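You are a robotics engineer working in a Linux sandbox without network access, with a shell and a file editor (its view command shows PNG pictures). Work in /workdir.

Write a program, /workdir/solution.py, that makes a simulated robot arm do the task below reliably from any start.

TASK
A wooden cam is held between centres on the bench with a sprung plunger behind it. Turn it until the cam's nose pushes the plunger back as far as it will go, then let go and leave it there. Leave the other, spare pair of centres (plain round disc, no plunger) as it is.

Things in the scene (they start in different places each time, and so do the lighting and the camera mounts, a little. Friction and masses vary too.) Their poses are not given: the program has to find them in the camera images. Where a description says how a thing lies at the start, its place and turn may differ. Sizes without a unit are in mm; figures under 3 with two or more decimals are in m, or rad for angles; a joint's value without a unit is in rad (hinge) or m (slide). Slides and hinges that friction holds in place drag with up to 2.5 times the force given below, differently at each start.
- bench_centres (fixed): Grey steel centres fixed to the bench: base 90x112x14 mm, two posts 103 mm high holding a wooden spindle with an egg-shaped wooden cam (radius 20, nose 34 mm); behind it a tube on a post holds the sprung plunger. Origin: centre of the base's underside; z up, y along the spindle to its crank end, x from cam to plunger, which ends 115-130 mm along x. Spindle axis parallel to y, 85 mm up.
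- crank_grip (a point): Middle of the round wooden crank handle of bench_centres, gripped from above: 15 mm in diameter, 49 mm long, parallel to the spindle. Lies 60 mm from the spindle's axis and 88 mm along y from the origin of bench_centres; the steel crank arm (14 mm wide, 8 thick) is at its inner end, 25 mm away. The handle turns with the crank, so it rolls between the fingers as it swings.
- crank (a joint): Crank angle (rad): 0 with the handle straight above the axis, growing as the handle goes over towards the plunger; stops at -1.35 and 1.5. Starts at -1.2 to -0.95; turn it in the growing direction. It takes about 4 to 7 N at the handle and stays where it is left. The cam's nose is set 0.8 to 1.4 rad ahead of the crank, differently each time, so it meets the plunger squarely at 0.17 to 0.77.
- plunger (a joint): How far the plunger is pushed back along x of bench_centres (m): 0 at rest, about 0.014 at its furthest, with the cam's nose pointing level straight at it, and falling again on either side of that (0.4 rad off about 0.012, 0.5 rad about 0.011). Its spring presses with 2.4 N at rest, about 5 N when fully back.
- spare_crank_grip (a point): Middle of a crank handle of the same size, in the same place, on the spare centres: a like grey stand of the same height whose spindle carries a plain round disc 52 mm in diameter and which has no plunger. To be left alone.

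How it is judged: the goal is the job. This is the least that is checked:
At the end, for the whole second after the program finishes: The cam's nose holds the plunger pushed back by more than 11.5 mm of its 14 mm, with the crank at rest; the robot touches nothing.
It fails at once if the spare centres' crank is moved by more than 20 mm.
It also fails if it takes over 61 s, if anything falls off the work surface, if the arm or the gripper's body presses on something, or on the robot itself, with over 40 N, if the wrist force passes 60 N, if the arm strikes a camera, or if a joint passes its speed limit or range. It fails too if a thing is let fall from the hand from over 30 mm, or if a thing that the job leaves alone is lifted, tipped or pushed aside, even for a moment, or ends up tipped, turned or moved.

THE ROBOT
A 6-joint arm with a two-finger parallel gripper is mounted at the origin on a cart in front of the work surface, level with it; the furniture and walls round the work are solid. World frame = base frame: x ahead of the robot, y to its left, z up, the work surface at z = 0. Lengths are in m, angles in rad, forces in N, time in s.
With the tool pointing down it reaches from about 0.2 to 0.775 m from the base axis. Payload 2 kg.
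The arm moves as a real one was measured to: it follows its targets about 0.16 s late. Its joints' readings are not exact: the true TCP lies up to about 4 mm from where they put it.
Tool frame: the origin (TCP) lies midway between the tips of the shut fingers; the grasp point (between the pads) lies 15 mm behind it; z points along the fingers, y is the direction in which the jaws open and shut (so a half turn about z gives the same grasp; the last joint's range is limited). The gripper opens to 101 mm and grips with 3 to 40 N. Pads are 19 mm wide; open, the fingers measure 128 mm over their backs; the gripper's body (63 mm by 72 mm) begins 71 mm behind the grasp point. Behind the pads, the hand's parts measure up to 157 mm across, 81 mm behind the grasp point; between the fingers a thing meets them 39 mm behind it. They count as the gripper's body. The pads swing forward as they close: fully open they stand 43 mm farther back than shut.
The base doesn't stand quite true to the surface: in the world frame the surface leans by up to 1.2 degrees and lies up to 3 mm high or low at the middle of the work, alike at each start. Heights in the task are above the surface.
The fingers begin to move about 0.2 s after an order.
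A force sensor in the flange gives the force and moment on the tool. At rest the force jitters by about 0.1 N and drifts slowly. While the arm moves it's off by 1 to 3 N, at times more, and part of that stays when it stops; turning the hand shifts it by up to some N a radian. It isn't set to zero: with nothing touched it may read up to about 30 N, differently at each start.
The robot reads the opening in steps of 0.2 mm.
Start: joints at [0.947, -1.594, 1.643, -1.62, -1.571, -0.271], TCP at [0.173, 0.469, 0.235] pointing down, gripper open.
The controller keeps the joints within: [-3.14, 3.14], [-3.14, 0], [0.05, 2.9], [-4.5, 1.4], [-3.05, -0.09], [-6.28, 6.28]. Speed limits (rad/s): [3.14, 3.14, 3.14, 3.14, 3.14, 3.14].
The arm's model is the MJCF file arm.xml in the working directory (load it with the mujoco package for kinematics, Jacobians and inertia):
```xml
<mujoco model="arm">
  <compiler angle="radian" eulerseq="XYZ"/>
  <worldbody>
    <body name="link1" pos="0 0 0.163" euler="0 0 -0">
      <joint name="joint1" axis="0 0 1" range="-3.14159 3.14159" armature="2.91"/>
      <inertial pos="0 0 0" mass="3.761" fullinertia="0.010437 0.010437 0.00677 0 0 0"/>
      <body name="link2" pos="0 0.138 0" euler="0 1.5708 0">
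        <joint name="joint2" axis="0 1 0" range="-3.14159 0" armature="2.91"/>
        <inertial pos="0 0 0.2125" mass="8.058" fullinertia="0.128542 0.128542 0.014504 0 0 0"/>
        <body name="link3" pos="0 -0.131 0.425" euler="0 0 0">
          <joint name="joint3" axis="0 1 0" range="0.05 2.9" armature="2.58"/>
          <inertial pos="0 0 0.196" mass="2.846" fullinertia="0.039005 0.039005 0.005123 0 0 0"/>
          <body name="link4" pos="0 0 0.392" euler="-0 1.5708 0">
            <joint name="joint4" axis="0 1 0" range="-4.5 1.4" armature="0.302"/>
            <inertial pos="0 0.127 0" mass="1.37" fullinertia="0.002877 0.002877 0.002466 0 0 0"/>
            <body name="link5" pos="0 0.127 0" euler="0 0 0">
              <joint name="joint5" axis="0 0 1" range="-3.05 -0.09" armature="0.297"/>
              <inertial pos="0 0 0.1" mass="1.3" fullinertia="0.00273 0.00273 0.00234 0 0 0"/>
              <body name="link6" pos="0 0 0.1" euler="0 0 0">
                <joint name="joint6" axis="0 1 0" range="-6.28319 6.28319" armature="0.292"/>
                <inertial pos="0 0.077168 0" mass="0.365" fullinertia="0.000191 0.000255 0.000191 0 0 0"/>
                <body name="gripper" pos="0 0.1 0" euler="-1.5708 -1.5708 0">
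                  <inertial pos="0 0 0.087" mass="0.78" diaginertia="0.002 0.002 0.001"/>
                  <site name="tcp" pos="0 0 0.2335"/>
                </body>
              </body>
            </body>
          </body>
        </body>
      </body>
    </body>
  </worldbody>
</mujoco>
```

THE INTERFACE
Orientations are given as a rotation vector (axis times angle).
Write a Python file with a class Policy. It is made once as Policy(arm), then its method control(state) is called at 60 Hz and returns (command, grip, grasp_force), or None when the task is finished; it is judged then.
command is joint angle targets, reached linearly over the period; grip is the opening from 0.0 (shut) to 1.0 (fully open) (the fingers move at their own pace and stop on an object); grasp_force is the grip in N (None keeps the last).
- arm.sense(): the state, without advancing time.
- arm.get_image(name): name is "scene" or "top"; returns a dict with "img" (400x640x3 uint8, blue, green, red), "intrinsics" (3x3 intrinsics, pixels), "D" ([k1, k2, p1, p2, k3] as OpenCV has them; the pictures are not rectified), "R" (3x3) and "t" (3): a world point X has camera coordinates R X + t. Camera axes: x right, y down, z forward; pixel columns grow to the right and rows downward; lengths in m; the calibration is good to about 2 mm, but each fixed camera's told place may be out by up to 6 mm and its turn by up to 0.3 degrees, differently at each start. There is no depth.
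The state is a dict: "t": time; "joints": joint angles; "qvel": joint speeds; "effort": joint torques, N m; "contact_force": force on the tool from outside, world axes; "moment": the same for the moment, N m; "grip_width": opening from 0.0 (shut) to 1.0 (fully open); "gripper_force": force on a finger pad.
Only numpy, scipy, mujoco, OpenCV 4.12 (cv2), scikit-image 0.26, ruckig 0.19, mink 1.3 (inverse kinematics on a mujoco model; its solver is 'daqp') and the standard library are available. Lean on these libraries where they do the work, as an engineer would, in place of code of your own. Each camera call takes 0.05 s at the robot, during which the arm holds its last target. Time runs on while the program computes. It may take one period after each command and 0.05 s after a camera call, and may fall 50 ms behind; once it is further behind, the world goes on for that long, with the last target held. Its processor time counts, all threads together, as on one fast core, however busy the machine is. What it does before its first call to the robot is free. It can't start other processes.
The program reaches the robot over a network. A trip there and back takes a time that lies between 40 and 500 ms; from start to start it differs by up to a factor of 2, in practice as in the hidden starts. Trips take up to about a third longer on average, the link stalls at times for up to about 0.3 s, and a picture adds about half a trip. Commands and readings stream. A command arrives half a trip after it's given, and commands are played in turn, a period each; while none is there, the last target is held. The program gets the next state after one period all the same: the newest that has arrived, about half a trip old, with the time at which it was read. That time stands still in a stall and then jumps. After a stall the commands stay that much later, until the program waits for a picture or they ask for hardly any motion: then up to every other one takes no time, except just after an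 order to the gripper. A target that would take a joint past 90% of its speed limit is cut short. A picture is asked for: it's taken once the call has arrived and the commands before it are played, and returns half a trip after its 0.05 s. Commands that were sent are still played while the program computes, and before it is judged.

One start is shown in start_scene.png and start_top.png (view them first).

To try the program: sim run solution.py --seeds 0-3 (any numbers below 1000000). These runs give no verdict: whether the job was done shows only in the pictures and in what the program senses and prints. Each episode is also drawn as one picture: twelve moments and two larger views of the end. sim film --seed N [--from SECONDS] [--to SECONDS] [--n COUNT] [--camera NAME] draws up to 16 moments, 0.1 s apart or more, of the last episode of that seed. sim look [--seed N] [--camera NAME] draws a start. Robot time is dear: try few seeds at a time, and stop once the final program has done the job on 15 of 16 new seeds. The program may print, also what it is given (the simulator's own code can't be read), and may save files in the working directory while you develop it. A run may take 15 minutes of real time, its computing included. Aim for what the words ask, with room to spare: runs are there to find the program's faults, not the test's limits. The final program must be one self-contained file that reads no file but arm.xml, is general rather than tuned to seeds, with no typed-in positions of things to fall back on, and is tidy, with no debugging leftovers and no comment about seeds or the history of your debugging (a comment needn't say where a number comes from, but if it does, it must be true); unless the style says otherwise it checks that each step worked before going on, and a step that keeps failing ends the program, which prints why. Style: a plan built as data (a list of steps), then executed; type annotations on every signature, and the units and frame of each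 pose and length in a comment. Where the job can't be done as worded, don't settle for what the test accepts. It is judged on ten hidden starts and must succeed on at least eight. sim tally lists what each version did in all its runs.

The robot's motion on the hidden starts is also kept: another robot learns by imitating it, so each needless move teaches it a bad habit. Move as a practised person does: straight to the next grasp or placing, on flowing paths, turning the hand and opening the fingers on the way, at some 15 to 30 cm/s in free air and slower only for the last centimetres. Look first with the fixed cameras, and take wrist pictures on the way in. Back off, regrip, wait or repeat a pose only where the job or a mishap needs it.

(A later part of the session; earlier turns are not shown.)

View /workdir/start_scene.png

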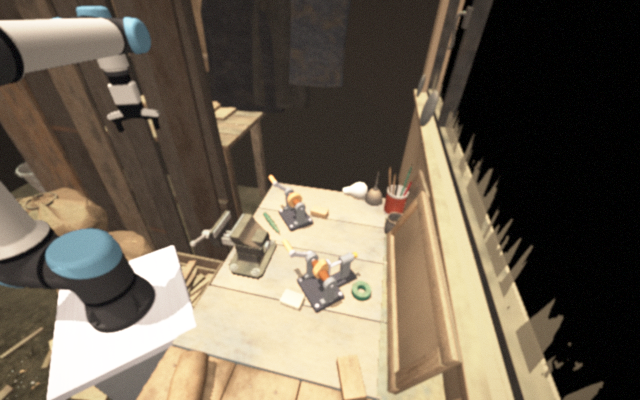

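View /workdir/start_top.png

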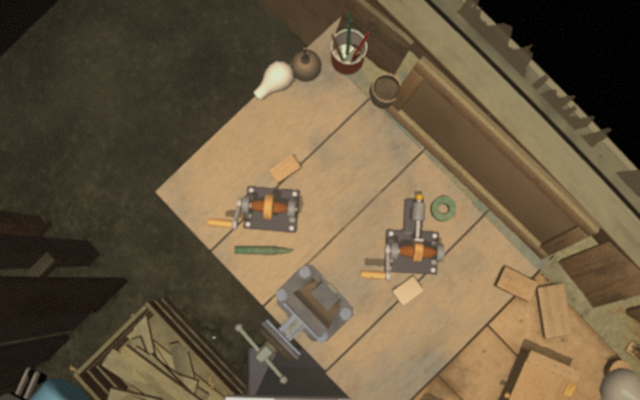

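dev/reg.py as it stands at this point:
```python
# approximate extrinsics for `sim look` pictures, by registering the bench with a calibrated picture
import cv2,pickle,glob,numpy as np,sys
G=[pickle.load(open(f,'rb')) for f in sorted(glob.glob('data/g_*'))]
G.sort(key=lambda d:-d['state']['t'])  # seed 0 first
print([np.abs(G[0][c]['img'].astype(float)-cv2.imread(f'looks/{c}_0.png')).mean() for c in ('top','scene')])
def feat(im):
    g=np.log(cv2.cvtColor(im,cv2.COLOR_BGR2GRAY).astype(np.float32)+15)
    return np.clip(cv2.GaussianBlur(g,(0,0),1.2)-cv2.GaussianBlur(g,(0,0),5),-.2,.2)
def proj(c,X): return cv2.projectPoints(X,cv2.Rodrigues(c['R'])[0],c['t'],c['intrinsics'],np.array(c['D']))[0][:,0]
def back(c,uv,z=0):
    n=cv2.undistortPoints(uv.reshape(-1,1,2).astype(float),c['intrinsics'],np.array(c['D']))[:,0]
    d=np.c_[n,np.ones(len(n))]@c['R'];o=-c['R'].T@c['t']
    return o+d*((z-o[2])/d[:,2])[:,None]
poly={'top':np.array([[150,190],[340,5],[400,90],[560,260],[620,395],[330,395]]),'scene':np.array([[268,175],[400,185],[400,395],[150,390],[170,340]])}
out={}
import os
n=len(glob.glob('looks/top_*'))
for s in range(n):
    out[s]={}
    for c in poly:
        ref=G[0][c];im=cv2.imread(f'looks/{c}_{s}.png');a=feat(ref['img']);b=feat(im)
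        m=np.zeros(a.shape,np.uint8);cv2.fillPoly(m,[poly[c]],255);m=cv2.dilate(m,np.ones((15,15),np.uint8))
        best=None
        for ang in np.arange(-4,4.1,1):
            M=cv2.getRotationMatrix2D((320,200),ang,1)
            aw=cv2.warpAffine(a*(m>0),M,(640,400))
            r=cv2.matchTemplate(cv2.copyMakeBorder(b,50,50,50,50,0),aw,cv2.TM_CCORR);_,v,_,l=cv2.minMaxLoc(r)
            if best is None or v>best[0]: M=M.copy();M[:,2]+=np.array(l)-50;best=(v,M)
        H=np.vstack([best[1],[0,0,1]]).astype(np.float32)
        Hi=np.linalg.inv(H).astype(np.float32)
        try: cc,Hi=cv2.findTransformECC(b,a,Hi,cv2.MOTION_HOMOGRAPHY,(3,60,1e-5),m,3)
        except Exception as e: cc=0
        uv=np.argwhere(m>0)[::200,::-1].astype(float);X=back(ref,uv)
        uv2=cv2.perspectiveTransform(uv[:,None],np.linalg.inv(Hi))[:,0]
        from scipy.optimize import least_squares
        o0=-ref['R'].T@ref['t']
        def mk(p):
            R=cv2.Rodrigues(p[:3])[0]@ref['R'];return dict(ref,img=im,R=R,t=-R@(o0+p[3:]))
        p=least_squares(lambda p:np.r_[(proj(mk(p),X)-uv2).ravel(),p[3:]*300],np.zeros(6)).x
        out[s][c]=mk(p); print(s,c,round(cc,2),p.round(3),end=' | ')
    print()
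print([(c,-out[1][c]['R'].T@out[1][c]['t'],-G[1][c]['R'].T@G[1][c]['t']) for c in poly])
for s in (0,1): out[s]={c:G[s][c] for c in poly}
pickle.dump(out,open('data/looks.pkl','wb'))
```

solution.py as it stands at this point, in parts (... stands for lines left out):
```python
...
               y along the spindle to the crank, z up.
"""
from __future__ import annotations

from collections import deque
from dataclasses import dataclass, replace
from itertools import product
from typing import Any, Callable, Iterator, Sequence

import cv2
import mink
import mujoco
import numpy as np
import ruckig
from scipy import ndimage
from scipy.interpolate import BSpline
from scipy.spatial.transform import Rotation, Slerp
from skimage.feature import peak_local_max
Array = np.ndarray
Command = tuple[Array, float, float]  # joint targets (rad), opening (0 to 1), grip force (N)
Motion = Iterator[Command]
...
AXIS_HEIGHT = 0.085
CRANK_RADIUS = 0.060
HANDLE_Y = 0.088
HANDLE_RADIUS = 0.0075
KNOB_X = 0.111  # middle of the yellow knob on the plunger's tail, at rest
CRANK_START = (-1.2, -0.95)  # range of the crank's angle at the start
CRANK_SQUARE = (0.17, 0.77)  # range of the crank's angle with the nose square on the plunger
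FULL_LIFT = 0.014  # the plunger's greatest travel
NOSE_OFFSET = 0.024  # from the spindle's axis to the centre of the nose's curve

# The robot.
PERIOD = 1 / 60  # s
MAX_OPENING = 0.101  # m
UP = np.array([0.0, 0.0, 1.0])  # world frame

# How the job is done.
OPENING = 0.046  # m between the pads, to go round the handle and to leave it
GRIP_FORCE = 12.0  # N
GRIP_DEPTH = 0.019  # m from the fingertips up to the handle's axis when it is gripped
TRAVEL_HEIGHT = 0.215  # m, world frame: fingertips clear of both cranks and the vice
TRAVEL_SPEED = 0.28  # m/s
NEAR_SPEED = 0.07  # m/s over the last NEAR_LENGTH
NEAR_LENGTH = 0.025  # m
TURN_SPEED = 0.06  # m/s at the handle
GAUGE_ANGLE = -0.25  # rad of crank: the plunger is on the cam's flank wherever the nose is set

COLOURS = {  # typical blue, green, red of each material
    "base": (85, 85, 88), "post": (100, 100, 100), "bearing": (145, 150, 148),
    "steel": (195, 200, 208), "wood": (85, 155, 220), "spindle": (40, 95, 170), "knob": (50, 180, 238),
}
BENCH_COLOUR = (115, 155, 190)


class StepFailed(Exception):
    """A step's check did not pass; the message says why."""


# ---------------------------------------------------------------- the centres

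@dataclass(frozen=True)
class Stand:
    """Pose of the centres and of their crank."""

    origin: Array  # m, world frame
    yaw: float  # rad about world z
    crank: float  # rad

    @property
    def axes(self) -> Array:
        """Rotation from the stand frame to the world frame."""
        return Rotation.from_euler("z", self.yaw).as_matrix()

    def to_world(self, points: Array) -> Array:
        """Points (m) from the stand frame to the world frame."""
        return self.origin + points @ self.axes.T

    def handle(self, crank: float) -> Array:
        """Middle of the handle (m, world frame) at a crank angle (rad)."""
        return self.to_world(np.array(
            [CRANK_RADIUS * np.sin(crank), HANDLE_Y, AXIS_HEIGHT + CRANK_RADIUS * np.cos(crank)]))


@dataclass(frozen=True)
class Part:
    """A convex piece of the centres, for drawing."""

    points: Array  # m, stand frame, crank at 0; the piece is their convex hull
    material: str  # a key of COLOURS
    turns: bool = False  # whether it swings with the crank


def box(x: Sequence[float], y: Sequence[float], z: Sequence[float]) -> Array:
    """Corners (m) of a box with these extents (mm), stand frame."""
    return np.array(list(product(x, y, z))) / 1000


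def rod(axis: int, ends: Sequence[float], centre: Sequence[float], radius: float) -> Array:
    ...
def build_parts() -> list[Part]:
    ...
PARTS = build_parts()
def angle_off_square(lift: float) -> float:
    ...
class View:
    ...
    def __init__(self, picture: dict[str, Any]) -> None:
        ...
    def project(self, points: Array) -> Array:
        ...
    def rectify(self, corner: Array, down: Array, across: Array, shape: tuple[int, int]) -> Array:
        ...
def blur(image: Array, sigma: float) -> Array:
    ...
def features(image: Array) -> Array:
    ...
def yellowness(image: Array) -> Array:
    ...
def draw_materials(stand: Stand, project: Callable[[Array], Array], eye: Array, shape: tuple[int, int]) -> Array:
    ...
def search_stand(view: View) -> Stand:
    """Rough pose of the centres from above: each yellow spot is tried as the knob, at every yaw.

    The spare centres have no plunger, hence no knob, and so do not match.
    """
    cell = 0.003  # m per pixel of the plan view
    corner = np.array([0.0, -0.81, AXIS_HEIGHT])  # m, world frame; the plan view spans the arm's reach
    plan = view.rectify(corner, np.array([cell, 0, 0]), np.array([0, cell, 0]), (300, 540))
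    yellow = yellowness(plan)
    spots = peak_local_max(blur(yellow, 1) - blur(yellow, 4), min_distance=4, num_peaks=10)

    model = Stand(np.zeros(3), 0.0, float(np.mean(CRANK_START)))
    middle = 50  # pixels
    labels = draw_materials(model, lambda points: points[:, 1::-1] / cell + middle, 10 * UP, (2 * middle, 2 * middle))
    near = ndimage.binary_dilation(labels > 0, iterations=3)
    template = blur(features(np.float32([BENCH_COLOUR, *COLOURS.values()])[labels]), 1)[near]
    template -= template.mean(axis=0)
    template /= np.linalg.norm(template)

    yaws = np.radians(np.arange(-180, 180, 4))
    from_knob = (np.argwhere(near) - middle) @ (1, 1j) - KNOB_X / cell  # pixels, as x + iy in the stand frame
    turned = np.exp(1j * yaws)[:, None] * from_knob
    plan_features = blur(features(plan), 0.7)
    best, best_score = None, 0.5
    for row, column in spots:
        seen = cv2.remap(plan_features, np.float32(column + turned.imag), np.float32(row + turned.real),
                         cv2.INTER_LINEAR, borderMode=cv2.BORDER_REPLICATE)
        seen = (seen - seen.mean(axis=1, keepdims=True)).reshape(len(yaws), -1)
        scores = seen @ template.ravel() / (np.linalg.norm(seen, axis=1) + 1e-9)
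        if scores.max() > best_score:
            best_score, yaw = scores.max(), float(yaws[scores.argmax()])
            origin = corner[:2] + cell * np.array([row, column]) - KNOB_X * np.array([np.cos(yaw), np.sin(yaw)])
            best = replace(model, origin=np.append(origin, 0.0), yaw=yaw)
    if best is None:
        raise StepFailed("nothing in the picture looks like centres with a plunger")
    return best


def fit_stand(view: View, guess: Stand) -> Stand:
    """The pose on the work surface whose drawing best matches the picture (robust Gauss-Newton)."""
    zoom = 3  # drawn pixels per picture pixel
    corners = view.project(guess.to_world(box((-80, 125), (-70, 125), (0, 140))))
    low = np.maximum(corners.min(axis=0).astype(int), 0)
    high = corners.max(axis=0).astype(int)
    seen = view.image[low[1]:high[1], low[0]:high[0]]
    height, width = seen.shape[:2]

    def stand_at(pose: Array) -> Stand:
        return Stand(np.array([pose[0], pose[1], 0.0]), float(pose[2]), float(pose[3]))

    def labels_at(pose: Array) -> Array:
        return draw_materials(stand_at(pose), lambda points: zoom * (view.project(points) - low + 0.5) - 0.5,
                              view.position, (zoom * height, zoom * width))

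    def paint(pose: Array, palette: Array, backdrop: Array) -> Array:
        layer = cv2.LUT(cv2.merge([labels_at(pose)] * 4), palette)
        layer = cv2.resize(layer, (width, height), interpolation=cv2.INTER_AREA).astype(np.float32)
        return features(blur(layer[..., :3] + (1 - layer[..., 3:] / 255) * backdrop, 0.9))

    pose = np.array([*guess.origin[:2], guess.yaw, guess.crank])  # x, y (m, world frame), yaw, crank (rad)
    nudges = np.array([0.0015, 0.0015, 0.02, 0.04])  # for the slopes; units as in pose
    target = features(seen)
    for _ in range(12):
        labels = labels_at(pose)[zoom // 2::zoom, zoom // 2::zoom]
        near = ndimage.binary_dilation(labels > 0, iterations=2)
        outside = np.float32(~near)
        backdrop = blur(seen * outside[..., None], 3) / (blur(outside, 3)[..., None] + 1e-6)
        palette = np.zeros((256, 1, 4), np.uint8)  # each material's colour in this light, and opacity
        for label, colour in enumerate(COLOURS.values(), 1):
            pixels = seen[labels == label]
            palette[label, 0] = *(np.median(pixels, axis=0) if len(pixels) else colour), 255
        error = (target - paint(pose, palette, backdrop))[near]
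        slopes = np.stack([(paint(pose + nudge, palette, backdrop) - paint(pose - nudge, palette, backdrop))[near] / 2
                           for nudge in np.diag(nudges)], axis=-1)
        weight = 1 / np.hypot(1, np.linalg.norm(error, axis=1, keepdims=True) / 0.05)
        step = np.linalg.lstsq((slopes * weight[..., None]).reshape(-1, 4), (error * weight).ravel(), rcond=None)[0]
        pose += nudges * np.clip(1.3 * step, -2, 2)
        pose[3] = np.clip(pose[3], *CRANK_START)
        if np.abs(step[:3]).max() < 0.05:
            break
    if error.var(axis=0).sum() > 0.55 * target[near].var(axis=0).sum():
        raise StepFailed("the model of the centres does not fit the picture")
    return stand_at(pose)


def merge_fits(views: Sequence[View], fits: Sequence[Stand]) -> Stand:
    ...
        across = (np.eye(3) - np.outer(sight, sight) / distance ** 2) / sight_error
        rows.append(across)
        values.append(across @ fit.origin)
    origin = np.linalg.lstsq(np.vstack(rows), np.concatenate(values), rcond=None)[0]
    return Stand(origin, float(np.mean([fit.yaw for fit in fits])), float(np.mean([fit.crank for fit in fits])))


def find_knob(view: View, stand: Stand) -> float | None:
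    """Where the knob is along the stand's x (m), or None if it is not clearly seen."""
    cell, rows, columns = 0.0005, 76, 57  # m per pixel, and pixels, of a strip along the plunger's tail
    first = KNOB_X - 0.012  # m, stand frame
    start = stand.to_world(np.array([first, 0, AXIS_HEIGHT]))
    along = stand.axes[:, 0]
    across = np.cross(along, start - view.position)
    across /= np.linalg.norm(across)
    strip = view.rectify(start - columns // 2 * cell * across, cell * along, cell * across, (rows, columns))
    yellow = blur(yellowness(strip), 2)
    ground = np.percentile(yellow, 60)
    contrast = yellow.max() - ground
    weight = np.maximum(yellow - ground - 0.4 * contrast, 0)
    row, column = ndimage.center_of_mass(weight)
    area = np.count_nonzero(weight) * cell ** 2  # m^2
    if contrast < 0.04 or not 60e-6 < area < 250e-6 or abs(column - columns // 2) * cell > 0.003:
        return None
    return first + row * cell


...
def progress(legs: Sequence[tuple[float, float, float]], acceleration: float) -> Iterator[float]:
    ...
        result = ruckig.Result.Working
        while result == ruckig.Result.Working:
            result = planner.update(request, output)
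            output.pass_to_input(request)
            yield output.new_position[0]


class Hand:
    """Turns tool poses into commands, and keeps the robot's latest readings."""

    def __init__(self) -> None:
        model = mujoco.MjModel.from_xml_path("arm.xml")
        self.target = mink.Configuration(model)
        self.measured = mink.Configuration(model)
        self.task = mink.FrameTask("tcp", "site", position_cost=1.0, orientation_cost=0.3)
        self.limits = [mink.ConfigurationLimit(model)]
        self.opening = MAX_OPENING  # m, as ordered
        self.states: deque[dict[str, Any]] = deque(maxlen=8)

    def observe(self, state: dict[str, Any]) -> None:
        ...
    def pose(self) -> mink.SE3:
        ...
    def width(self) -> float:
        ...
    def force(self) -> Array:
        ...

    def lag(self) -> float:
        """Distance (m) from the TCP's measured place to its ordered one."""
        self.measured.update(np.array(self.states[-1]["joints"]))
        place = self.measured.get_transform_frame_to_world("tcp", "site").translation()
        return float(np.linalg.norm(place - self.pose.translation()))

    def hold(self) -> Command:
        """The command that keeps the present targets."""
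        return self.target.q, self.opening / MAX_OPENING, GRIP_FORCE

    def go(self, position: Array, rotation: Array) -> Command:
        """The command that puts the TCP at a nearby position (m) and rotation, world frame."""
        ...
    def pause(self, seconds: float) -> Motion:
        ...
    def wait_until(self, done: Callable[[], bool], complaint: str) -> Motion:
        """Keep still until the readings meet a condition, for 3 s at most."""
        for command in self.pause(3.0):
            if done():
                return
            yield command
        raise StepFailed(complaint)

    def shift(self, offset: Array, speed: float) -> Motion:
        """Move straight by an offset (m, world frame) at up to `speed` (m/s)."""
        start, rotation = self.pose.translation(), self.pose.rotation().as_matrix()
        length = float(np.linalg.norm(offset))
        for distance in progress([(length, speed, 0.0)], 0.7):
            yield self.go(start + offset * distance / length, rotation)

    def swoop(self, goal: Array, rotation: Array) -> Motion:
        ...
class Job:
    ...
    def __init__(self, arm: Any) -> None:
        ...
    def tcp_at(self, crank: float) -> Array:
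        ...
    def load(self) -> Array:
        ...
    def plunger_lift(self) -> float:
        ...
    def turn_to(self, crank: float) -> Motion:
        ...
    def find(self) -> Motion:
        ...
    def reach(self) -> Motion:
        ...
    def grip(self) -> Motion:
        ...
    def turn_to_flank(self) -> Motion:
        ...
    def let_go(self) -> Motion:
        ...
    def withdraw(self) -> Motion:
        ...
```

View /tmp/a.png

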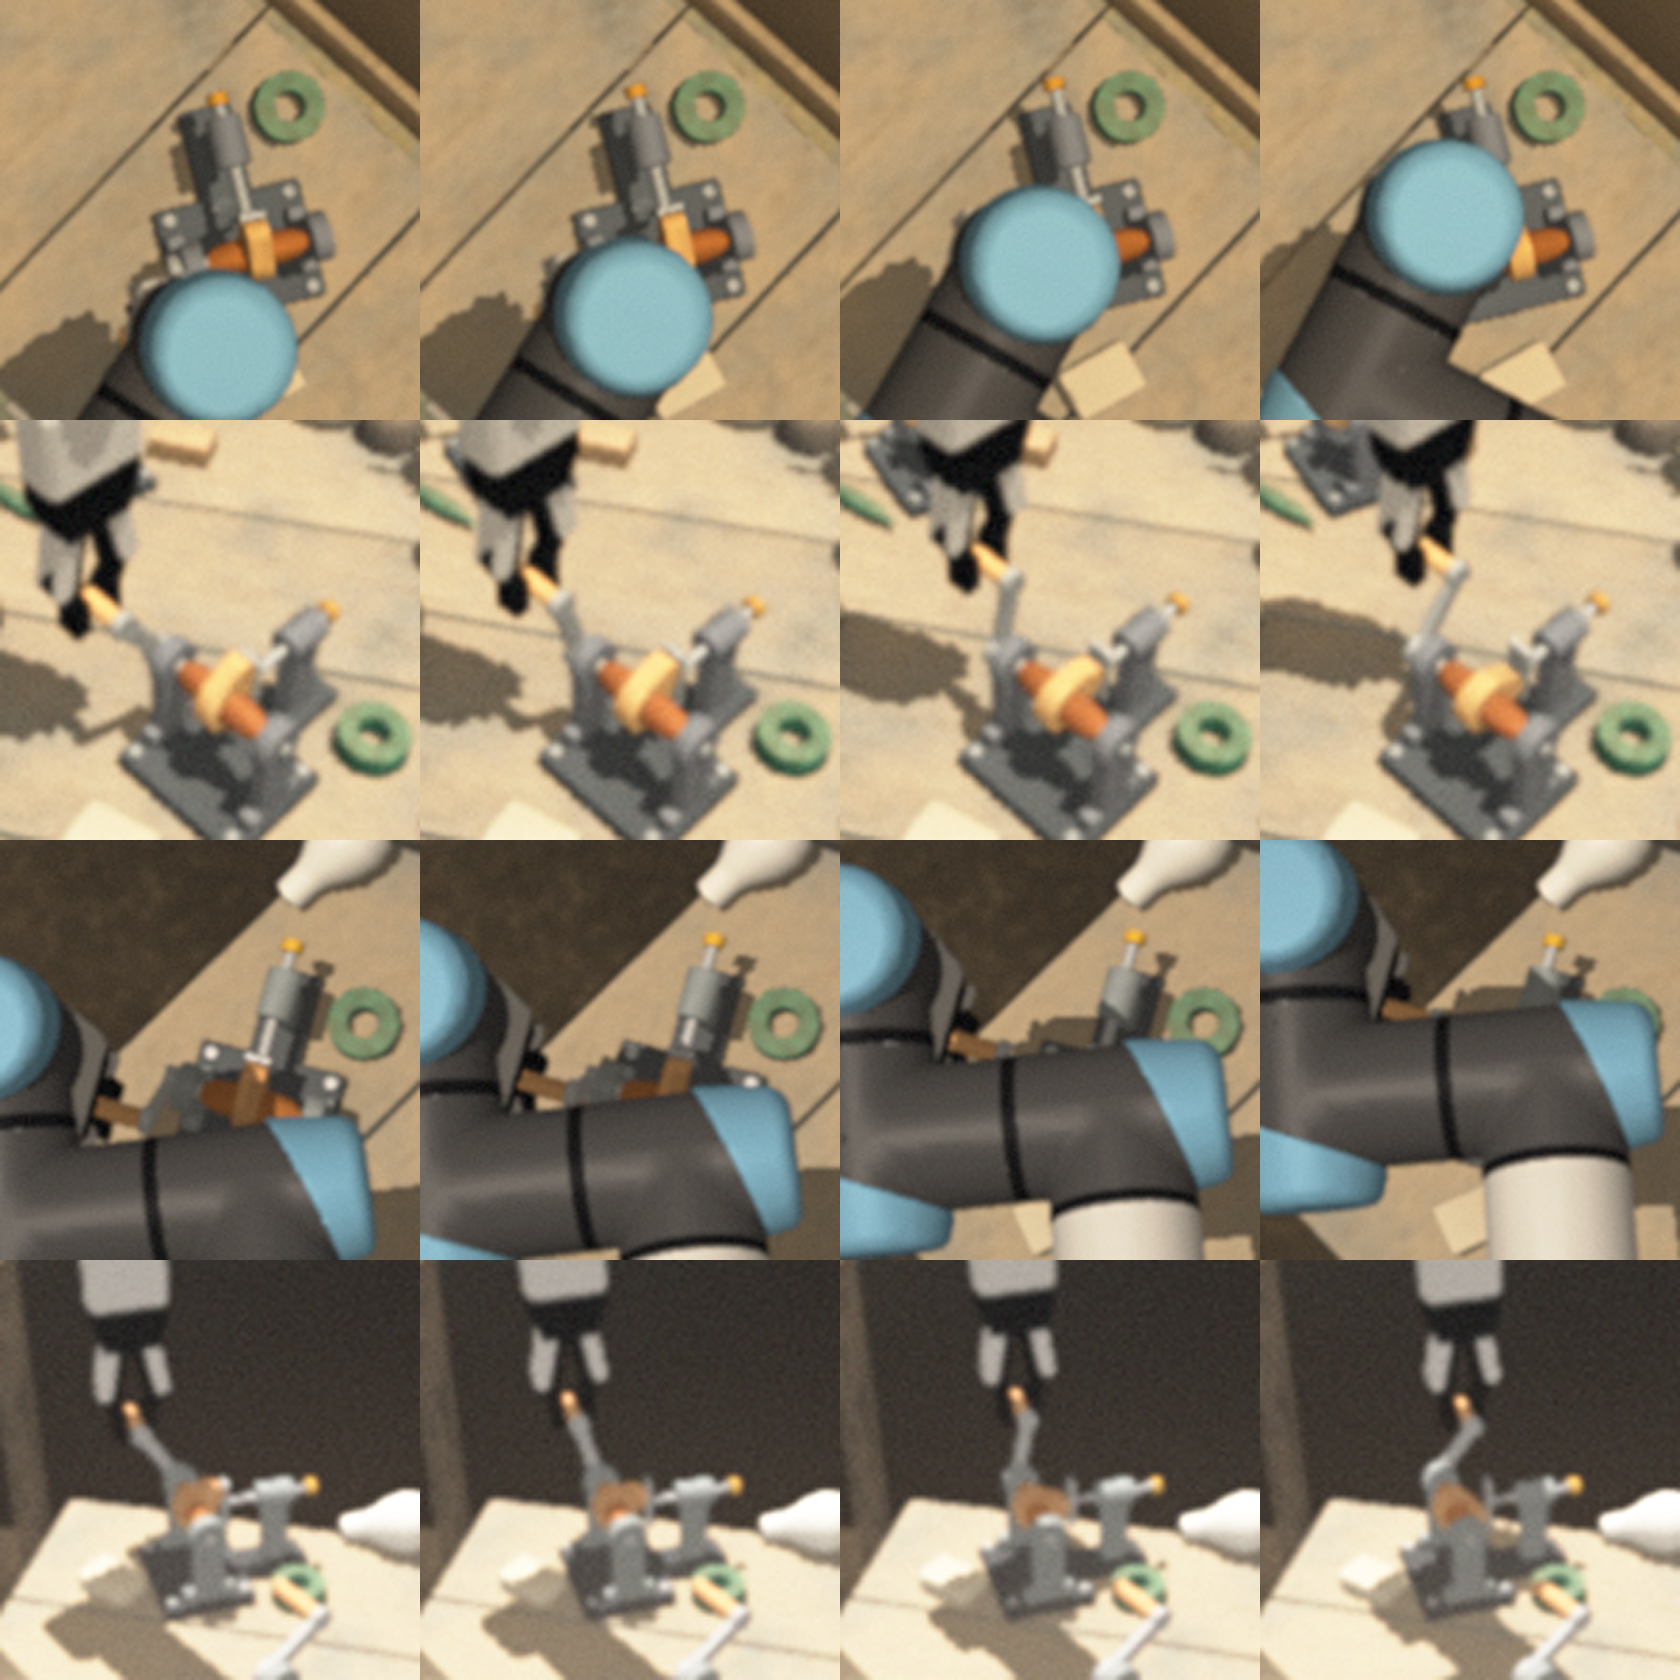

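```bash
cd /workdir; python - <<'E'
import pickle,glob,cv2,numpy as np,sys
sys.path.insert(0,'.')
from solution import *
from scipy.optimize import least_squares
rows=[]
for f in sorted(glob.glob('data/e_*')):
    d=pickle.load(open(f,'rb'));st=Stand(**d['stand'])
    fit,k0=d['gauges']['top'];fit=Stand(**fit)
    A=np.array([a for a,_ in d['pics']]);S=np.array([find_knob(View(p['top']),fit)-k0 for _,p in d['pics']])*1e3
    for free in (1,0):
        r=least_squares(lambda p:p[0]-p[1]*(1-np.cos(np.arcsin(np.sin(A)+free*p[3]/60)-p[2]))-S,[14,24,.3,0]);print(r.x.round(3),r.fun.round(2))
    print([round(a+angle_off_square(s/1e3),3) for a,s in zip(A[:4],S)])
    r=[]
    for i in (0,5,8):
        a=d['pics'][i][0]
        v=View(d['pics'][i][1]['scene']);h=30;Z=10
        u,w=v.project(st.handle(a)[None])[0].astype(int)
        im=cv2.resize(d['pics'][i][1]['scene']['img'][w-h:w+h,u-h:u+h],None,fx=Z,fy=Z,interpolation=cv2.INTER_CUBIC)
        fs=Stand(**d['gauges']['scene'][0])
        tcp=st.handle(a)+(HANDLE_RADIUS*(min(a,-.25)-st.crank)-GRIP_DEPTH)*UP
        for P,c in ((tcp,(0,0,255)),(fs.handle(a),(0,255,0)),(fs.handle(a)+.0245*fs.axes[:,1],(255,255,0)),(fs.handle(a)-.0245*fs.axes[:,1],(255,255,0))):
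            p=(v.project(P[None])[0]-(u-h,w-h)+.5)*Z;cv2.circle(im,tuple(p.astype(int)),4,c,-1)
        r.append(im)
    rows.append(np.hstack(r))
    if 0.62<st.origin[0]:
      for a,p in d['pics']:
        view=View(p['scene']);stand=fs
        cell, rws, columns = 0.0005, 76, 57
        first = KNOB_X - 0.012
        start = stand.to_world(np.array([first, 0, AXIS_HEIGHT]));along = stand.axes[:, 0]
        across = np.cross(along, start - view.position);across /= np.linalg.norm(across)
        strip = view.rectify(start - columns // 2 * cell * across, cell * along, cell * across, (rws, columns))
        yellow = blur(yellowness(strip), 2);ground = np.percentile(yellow, 60);contrast = yellow.max() - ground
        weight = np.maximum(yellow - ground - 0.4 * contrast, 0)
        print(a,ground,contrast,np.count_nonzero(weight)/4,ndimage.center_of_mass(weight))
cv2.imwrite('/tmp/a.png',np.vstack(rows))
E
```

View /tmp/a.png

```text
[13.623 24.872  0.468  0.083] [-0.09  0.04  0.1   0.09 -0.05 -0.1  -0.09  0.03  0.07 -0.02  0.07 -0.05]
[13.621 24.9    0.466  0.   ] [-0.1   0.04  0.11  0.09 -0.05 -0.09 -0.09  0.02  0.06 -0.03  0.07 -0.04]
[np.float64(0.5), np.float64(0.506), np.float64(0.51), np.float64(0.512)]
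[13.435 25.83   0.177  0.345] [ 0.12 -0.04 -0.1  -0.14 -0.02  0.14  0.07  0.12 -0.05 -0.11 -0.08  0.08]
[13.445 26.033  0.169  0.   ] [ 0.1  -0.04 -0.09 -0.12 -0.01  0.15  0.07  0.11 -0.07 -0.13 -0.09  0.11]
[np.float64(0.24), np.float64(0.231), np.float64(0.23), np.float64(0.24)]
-0.55 0.062364466 0.09803847 259.75 (np.float64(44.43032309545204), np.float64(27.269924573703605))
-0.4 0.06191408 0.09474114 244.0 (np.float64(49.81905213336525), np.float64(26.887084339989567))
-0.25 0.057515454 0.09951086 249.75 (np.float64(52.5060624465184), np.float64(25.013875449263338))
-0.1 0.06095703 0.09674659 246.75 (np.float64(54.83613798646241), np.float64(26.927931286628347))
0.05 0.05294327 0.10263917 246.75 (np.float64(57.602520020625605), np.float64(24.88692830171187))
0.2 0.053138357 0.10170579 251.0 (np.float64(57.451321204494846), np.float64(25.309463572111834))
0.35 0.05592382 0.10179585 248.0 (np.float64(56.28157561068668), np.float64(25.301050365659165))
0.5 0.059997056 0.09636982 257.0 (np.float64(54.345926803474335), np.float64(27.001902420034558))
0.65 0.064909235 0.0926083 263.0 (np.float64(51.683603005965786), np.float64(25.706178258568123))
0.8 0.057661783 0.10305147 248.0 (np.float64(47.82310068752006), np.float64(28.42225403647945))
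0.95 0.059502512 0.10094935 239.0 (np.float64(42.02664095684291), np.float64(28.218731181631508))
1.1 0.06254705 0.09522957 256.5 (np.float64(35.5710183895471), np.float64(26.60332784723246))
```

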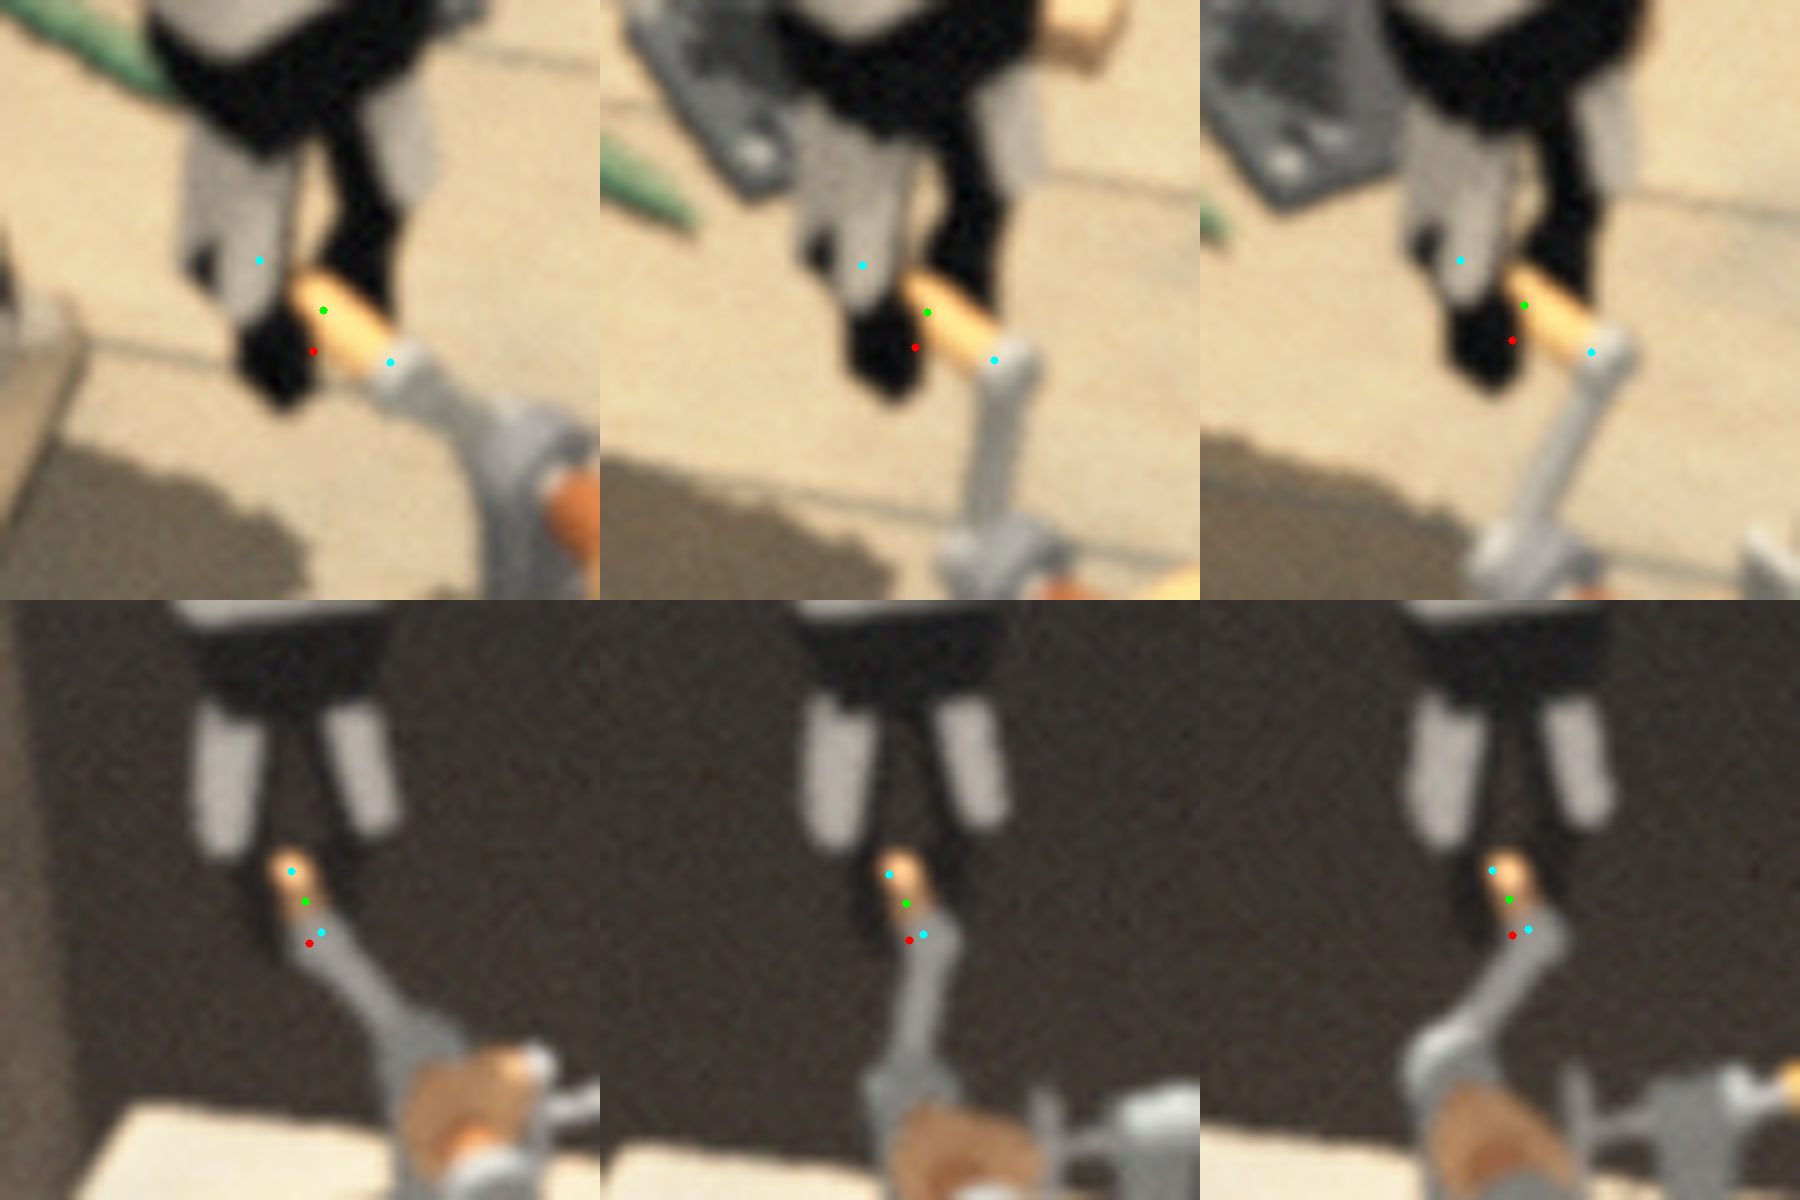

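```bash
cd /workdir; python - <<'E'
s=open('solution.py').read()
def rep(a,b):
    global s
    assert s.count(a)==1,a
    s=s.replace(a,b)
rep('''FULL_LIFT = 0.014  # the plunger's greatest travel
NOSE_OFFSET = 0.024  # from the spindle's axis to the centre of the nose's curve
''','''FULL_LIFT = 0.0136  # the plunger's greatest travel, as the cameras read it
NOSE_OFFSET = 0.025  # from the spindle's axis to the centre of the nose's curve
''')
rep('''GRIP_DEPTH = 0.019 ''','''GRIPPED_WIDTH = 0.0143  # m, the opening read with both pads on the handle
GRIP_DEPTH = 0.019 ''')
rep("TURN_SPEED = 0.06 ","TURN_SPEED = 0.07 ")
rep('''wherever the nose is set
''','''wherever the nose is set
LIFT_TOLERANCE = 0.0007  # m short of FULL_LIFT that a camera may read with the plunger fully back
BUMP_FORCE = 20.0  # N on the tool that stops a move through free air
JAM_FORCE = 45.0  # N on the tool that stops a turn
''')
rep('''def fit_stand(view: View, guess: Stand) -> Stand:
    """The pose on the work surface whose drawing best matches the picture (robust Gauss-Newton)."""''',
'''def fit_stand(view: View, guess: Stand) -> Stand | None:
    """The pose on the work surface whose drawing best matches the picture, or None if it matches badly."""''')
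rep('''    for _ in range(12):
''','''    for _ in range(15):  # robust Gauss-Newton
''')
rep('''    if error.var(axis=0).sum() > 0.55 * target[near].var(axis=0).sum():
        raise StepFailed("the model of the centres does not fit the picture")
    return stand_at(pose)
''','''    unexplained = error.var(axis=0).sum() / target[near].var(axis=0).sum()
    return stand_at(pose) if unexplained < 0.5 else None
''')
rep('''def find_knob(view: View, stand: Stand) -> float | None:
    """Where the knob is along the stand's x (m), or None if it is not clearly seen."""''',
'''@dataclass(frozen=True)
class Knob:
    """The plunger's knob as one camera sees it."""

    x: float  # m, stand frame
    area: float  # m^2, square to the line of sight


def find_knob(view: View, stand: Stand) -> Knob | None:
    """The yellow spot on the plunger's tail, or None if there is no clear one."""''')
rep('''    if contrast < 0.04 or not 60e-6 < area < 250e-6 or abs(column - columns // 2) * cell > 0.003:
        return None
    return first + row * cell
''','''    if contrast < 0.03 or not 50e-6 < area < 400e-6 or abs(column - columns // 2) * cell > 0.003:
        return None
    return Knob(float(first + row * cell), float(area))
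''')
rep('''class Hand:
''','''def ease(share: float) -> float:
    """A smooth step from 0 to 1 as `share` goes from 0 to 1."""
    share = min(max(share, 0.0), 1.0)
    return share ** 2 * (3 - 2 * share)


class Hand:
''')
a=s.index("        self.states: deque");b=s.index("    def hold(self)")
s=s[:a]+'''        self.states: deque[dict[str, Any]] = deque(maxlen=6)
        self.free_force = np.zeros(3)  # N, world frame: the reading with nothing touched

    def observe(self, state: dict[str, Any]) -> None:
        """Take in a reading; the first one also sets the joint targets."""
        if not self.states:
            self.target.update(np.array(state["joints"]))
        if not self.states or state["t"] > self.states[-1]["t"]:
            self.states.append(state)

    @property
    def pose(self) -> mink.SE3:
        """The TCP's ordered pose (m, world frame)."""
        return self.target.get_transform_frame_to_world("tcp", "site")

    @property
    def deflection(self) -> Array:
        """From the TCP's ordered place to its measured one (m, world frame)."""
        self.measured.update(np.array(self.states[-1]["joints"]))
        return self.measured.get_transform_frame_to_world("tcp", "site").translation() - self.pose.translation()

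    @property
    def width(self) -> float:
        """The measured opening (m)."""
        return self.states[-1]["grip_width"] * MAX_OPENING

    @property
    def load(self) -> Array:
        """The force on the tool from what it touches (N, world frame), over the latest readings."""
        return np.mean([state["contact_force"] for state in self.states], axis=0) - self.free_force

    def zero_force(self) -> None:
        """Take the present force reading to mean that nothing is touched."""
        self.free_force = self.free_force + self.load

    def has_closed(self) -> bool:
        """Whether the fingers have left OPENING and come to rest."""
        widths = MAX_OPENING * np.array([state["grip_width"] for state in self.states])
        return bool(widths.max() < OPENING - 0.003 and np.ptp(widths) < 0.0005)

'''+s[b:]
a=s.index("    def shift(self")
s=s[:a]+'''    def guarded(self, motion: Motion, limit: float, complaint: str) -> Motion:
        """A motion that is broken off if the load passes `limit` (N)."""
        for command in motion:
            if np.linalg.norm(self.load) > limit:
                raise StepFailed(complaint)
            yield command

    def move_straight(self, goal: Array) -> Motion:
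        """Move the TCP in a line to `goal` (m, world frame) without turning the hand."""
        start, rotation = self.pose.translation(), self.pose.rotation().as_matrix()
        length = float(np.linalg.norm(goal - start))
        if length > 0.001:
            for distance in progress([(length, TRAVEL_SPEED, 0.0)], 0.6):
                yield self.go(start + (goal - start) * distance / length, rotation)

    def swoop(self, goal: Array, rotation: Array) -> Motion:
        """Fly towards `goal` (m, world frame), turning the hand to `rotation`, and curve down on to it."""
        start = self.pose.translation()
        above = np.append(goal[:2], TRAVEL_HEIGHT)
        bend = above + (start - above) * min(0.5, 0.24 / np.linalg.norm(start - above))
        guides = np.array([start, bend, above, goal + 0.01 * UP, goal])
        points = BSpline([0, 0, 0, 1, 2, 3, 3, 3], guides, 2)(np.linspace(0, 3, 600))
        lengths = np.append(0, np.cumsum(np.linalg.norm(np.diff(points, axis=0), axis=1)))
        turn = Slerp([0, 1], Rotation.from_matrix([self.pose.rotation().as_matrix(), rotation]))
        legs = [(lengths[-1] - NEAR_LENGTH, TRAVEL_SPEED, NEAR_SPEED), (lengths[-1], NEAR_SPEED, 0.0)]
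        for distance in progress(legs, 0.4):
            position = np.array([np.interp(distance, lengths, axis) for axis in points.T])
            yield self.go(position, turn(ease(distance / (lengths[-1] - 0.06))).as_matrix())


# ---------------------------------------------------------------- the job

class Job:
    """The actions of the job and what they learn. One whose check fails raises StepFailed."""

    def __init__(self, arm: Any) -> None:
        self.arm = arm
        self.hand = Hand()
        self.lookout: Array  # m, world frame: where the TCP was when the centres were seen
        self.stand: Stand  # as first seen; its origin is then corrected by touch
        self.gauges: dict[str, tuple[Stand, Knob]] = {}  # per camera: its own fit, and the knob at rest
        self.crank = 0.0  # rad, where the hand has put the crank
        self.square = 0.0  # rad, the crank's angle believed to set the nose square on the plunger
        self.heading = 1.0  # the way (+1 or -1) the crank last turned towards that angle
        self.lift = 0.0  # m, the plunger's travel when last read

    def tcp_at(self, crank: float) -> Array:
        """The TCP (m, world frame) holding the handle at a crank angle (rad).

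        On the steep way up, the hand rises by as much as the handle rolls down the pushing pad.
        """
        rolled = HANDLE_RADIUS * (min(crank, GAUGE_ANGLE) - self.stand.crank)
        return self.stand.handle(crank) + (rolled - GRIP_DEPTH) * UP

    def read_plunger(self) -> float:
        """The plunger's travel (m), from the first camera that sees the whole of its knob."""
        for name, (fit, at_rest) in self.gauges.items():
            knob = find_knob(View(self.arm.get_image(name)), fit)
            if knob is not None and 0.75 < knob.area / at_rest.area < 1.5:
                return knob.x - at_rest.x
        raise StepFailed("no camera sees the plunger's knob")

    def swing(self, crank: float) -> Motion:
        """Carry the handle along its arc to a crank angle (rad), easing on to the arc at the start."""
        start, sweep = self.crank, crank - self.crank
        rotation = self.hand.pose.rotation().as_matrix()
        off_arc = self.hand.pose.translation() - self.tcp_at(start)
        for count, distance in enumerate(progress([(abs(sweep) * CRANK_RADIUS, TURN_SPEED, 0.0)], 0.2)):
            if self.hand.width < GRIPPED_WIDTH - 0.004:
                raise StepFailed("the handle slipped out of the fingers")
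            self.crank = start + np.sign(sweep) * distance / CRANK_RADIUS
            yield self.hand.go(self.tcp_at(self.crank) + (1 - ease(count * PERIOD / 0.3)) * off_arc, rotation)

    def turn_and_read(self, crank: float) -> Motion:
        """Turn the crank to an angle (rad), let the arm catch up, and read the plunger."""
        yield from self.hand.guarded(self.swing(crank), JAM_FORCE, "the crank resists too hard")
        yield from self.hand.pause(0.2)
        self.lift = self.read_plunger()

    def find(self) -> Motion:
        """Locate the centres and note where each camera sees the plunger's knob at rest."""
        self.lookout = self.hand.pose.translation()
        views = {name: View(self.arm.get_image(name)) for name in ("top", "scene")}
        from_top = fit_stand(views["top"], search_stand(views["top"]))
        if from_top is None:
            raise StepFailed("the model of the centres does not fit the picture")
        from_side = fit_stand(views["scene"], from_top)
        fits = {"top": from_top} if from_side is None else {"top": from_top, "scene": from_side}
        knobs = {name: find_knob(views[name], fit) for name, fit in fits.items()}
        self.gauges = {name: (fits[name], knob) for name, knob in knobs.items() if knob is not None}
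        if not self.gauges:
            raise StepFailed("no camera sees the plunger's knob")
        self.stand = merge_fits([views[name] for name in fits], list(fits.values()))
        self.crank = self.stand.crank
        yield self.hand.hold()

    def take_handle(self) -> Motion:
        """Bring the fingers down either side of the handle, close them, and feel where it really is."""
        across = self.stand.axes[:, 0]
        jaws = across * np.copysign(1, across @ self.hand.pose.rotation().as_matrix()[:, 1])  # the smaller turn
        approach = self.hand.swoop(self.tcp_at(self.crank), np.c_[np.cross(jaws, -UP), jaws, -UP])
        self.hand.opening = OPENING
        self.hand.zero_force()
        yield from self.hand.guarded(approach, BUMP_FORCE, "the hand bumped into something")

        self.hand.zero_force()
        self.hand.opening = 0.0
        yield from self.hand.wait_until(self.hand.has_closed, "the fingers did not close")
        if self.hand.width < GRIPPED_WIDTH - 0.004:
            raise StepFailed("the fingers closed on nothing")
        if np.linalg.norm(self.hand.deflection) > 0.005:
            raise StepFailed("the hand did not get down to the handle")
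        # Off centre, one pad meets the handle first and stops both; the force tells which pad it was.
        gap = max(self.hand.width - GRIPPED_WIDTH, 0.0) / 2
        error = self.hand.deflection @ across + np.copysign(gap, self.hand.load @ across)
        self.stand = replace(self.stand, origin=self.stand.origin + error * across)

    def gauge_nose(self) -> Motion:
        """Turn the cam's flank on to the plunger, whose travel then tells where the nose is."""
        yield from self.turn_and_read(GAUGE_ANGLE)
        self.square = GAUGE_ANGLE + angle_off_square(self.lift)
        if not CRANK_SQUARE[0] - 0.2 < self.square < CRANK_SQUARE[1] + 0.2:
            raise StepFailed(f"a plunger travel of {1000 * self.lift:.1f} mm does not fit the crank's angle")
        print(f"plunger {1000 * self.lift:.1f} mm back on the flank: nose square at crank {self.square:.2f} rad")

    def square_nose(self) -> Motion:
        """Turn the nose on to the plunger; if that is not fully back, aim afresh for the next try."""
        before = self.lift
        yield from self.turn_and_read(self.square)
        if self.lift < FULL_LIFT - LIFT_TOLERANCE:
            if self.lift < before:
                self.heading = -self.heading
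            self.square = float(np.clip(self.crank + self.heading * angle_off_square(self.lift),
                                        CRANK_SQUARE[0] - 0.3, CRANK_SQUARE[1] + 0.3))
            raise StepFailed(f"the plunger is only {1000 * self.lift:.1f} mm back")
        print(f"plunger {1000 * self.lift:.1f} mm back on the nose")

    def let_go(self) -> Motion:
        """Open the fingers and lift the hand clear of the handle."""
        self.hand.opening = OPENING
        yield from self.hand.wait_until(lambda: self.hand.width > GRIPPED_WIDTH + 0.008, "the fingers did not open")
        position = self.hand.pose.translation()
        yield from self.hand.move_straight(np.append(position[:2], max(position[2], TRAVEL_HEIGHT)))

    def stand_back(self) -> Motion:
        """Take the arm out of the cameras' way again."""
        yield from self.hand.move_straight(self.lookout)
        yield from self.hand.pause(0.2)

    def confirm(self) -> Motion:
        """See that the hand is clear and that the plunger has stayed back."""
        lift = self.read_plunger()
        yield from self.hand.wait_until(lambda: np.linalg.norm(self.hand.deflection) < 0.002, "the hand is not clear")
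        if lift < FULL_LIFT - 2 * LIFT_TOLERANCE:
            raise StepFailed(f"the plunger came forward to {1000 * lift:.1f} mm")
        print(f"done: plunger {1000 * lift:.1f} mm back with the hand clear")


Action = Callable[[Job], Motion]


@dataclass(frozen=True)
class Step:
    """One entry of the plan."""

    name: str
    action: Action
    tries: int
    recovery: tuple[Action, ...] = ()  # done before each further try


PLAN = [
    Step("find the centres", Job.find, tries=3),
    Step("take the handle", Job.take_handle, tries=2, recovery=(Job.let_go, Job.stand_back, Job.find)),
    Step("gauge where the nose is", Job.gauge_nose, tries=2),
    Step("turn the nose on to the plunger", Job.square_nose, tries=4),
    Step("let go", Job.let_go, tries=2),
    Step("confirm the result", Job.confirm, tries=2),
]


def attempt(job: Job, name: str, actions: Sequence[Action]) -> Generator[Command, None, bool]:
    """Do some actions in turn; return whether they all worked, and print why if not."""
    try:
        for action in actions:
            yield from action(job)
    except StepFailed as failure:
        print(f"{name}: {failure}")
        return False
    return True


def execute(plan: Sequence[Step], job: Job) -> Motion:
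    """Run the plan; a step that fails all its tries ends it, with the handle released."""
    for step in plan:
        for count in range(step.tries):
            recovery = step.recovery if count else ()
            if (yield from attempt(job, step.name, (*recovery, step.action))):
                break
        else:
            print(f"giving up: '{step.name}' failed {step.tries} times")
            if job.hand.pose.translation()[2] < TRAVEL_HEIGHT - 0.002:
                yield from attempt(job, "let go", (Job.let_go,))
            return


class Policy:
    """Feeds the robot's readings to the plan and its commands to the robot."""

    def __init__(self, arm: Any) -> None:
        self.job = Job(arm)
        self.commands = execute(PLAN, self.job)

    def control(self, state: dict[str, Any]) -> Command | None:
        """The next command, or None when the plan has ended."""
        self.job.hand.observe(state)
        return next(self.commands, None)
'''
rep("Any, Callable, Iterator","Any, Callable, Generator, Iterator")
open('solution.py','w').write(s)
E
for s in $(seq 60 119); do for c in top scene; do p=$(sim look --seed $s --camera $c | awk '{print $2}'); mv $p looks/${c}_$s.png; done; done; python dev/reg.py > /dev/null
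cat > dev/tv2.py <<'E'
import sys,pickle,glob;sys.path.insert(0,'.')
import types
src=open('solution.py').read().replace("    return stand_at(pose) if","    U.append(unexplained)\n    return stand_at(pose) if").replace("    if best is None:\n","    SC.append(best_score)\n    if best is None:\n").replace("    if contrast < 0.03","    C.append(contrast)\n    if contrast < 0.03")
U=[];SC=[];C=[];exec(src)
cv2.setNumThreads(1)
L=pickle.load(open('data/looks.pkl','rb'));R=[];rng=np.random.default_rng(0);bad=0
for s in L:
    top,sc=View(L[s]['top']),View(L[s]['scene'])
    a=fit_stand(top,search_stand(top));b=fit_stand(sc,a)
    if a is None or b is None: print(s,'nofit',U[-2:]);continue
    ka,kb=find_knob(top,a),find_knob(sc,b)
    if ka is None or kb is None: print(s,'noknob',ka,kb,C[-2:]);continue
    R.append((SC[-1],*U[-2:],*C[-2:],ka.x*1e3,kb.x*1e3,ka.area*1e6,kb.area*1e6,a.yaw,b.yaw-a.yaw,b.crank-a.crank,np.hypot(*a.handle(.77)[:2])))
    an=rng.uniform(0,6.28);g=replace(a,origin=b.origin+np.array([.016*np.cos(an),.025*np.sin(an),0]));c=fit_stand(sc,g)
    if c is None or np.linalg.norm(c.origin-b.origin)>.002 or abs(c.crank-b.crank)>.08: print(s,'basin',(g.origin-b.origin).round(3),None if c is None else ((c.origin-b.origin).round(4),c.crank-b.crank),U[-1])
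R=np.array(R)
for n,c in zip('score utop usc ctop csc kxt kxs at as yaw dyaw dcrank reach'.split(),R.T): print(n,np.percentile(c,[0,5,50,95,100]).round(3),c.argmin(),c.argmax())
for f in sorted(glob.glob('data/e_*')):
    d=pickle.load(open(f,'rb'))
    for n in d['gauges']: print(n,[round(find_knob(View(p[n]),Stand(**d['gauges'][n][0])).area*1e6) for a,p in d['pics']])
E
OMP_NUM_THREADS=1 OPENBLAS_NUM_THREADS=1 python dev/tv2.py
```

```text
25 noknob Knob(x=0.10940031038304744, area=0.00011475) None [np.float32(0.15045613), np.float32(0.105866455)]
64 basin [-0.014 -0.012  0.   ] (array([0.0002, 0.0005, 0.    ]), -0.12195625483989736) 0.25276694
105 basin [-0.002  0.025  0.   ] (array([-0.0002,  0.0047,  0.    ]), -0.0649122807080853) 0.43411765
114 basin [0.016 0.003 0.   ] (array([0.    , 0.0001, 0.    ]), 0.12591988563537582) 0.26860082
score [0.681 0.728 0.788 0.844 0.863] 20 10
utop [0.092 0.111 0.143 0.189 0.246] 110 30
usc [0.149 0.178 0.275 0.351 0.414] 110 104
ctop [0.121 0.146 0.169 0.196 0.217] 20 5
csc [0.076 0.082 0.107 0.124 0.135] 42 77
kxt [109.208 109.715 110.252 110.694 110.981] 86 30
kxs [110.486 111.103 112.542 117.296 124.23 ] 2 96
at [ 91.     96.75  106.75  120.525 133.   ] 30 71
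as [113.75  121.45  150.    269.375 288.5  ] 88 16
yaw [-0.745 -0.395 -0.065  0.352  0.72 ] 2 96
dyaw [-0.031 -0.017 -0.004  0.011  0.03 ] 99 44
dcrank [-0.13  -0.055 -0.001  0.059  0.141] 109 15
reach [0.52  0.533 0.595 0.692 0.745] 77 57
top [99, 98, 99, 97, 99, 105, 105, 105, 102, 100, 96, 96]
scene [131, 144, 143, 136, 134, 138, 137, 141, 144, 146, 140, 143]
top [112, 111, 110, 108, 110, 108, 108, 112, 108, 110, 110, 114]
scene [260, 244, 250, 247, 247, 251, 248, 257, 263, 248, 239, 256]
```

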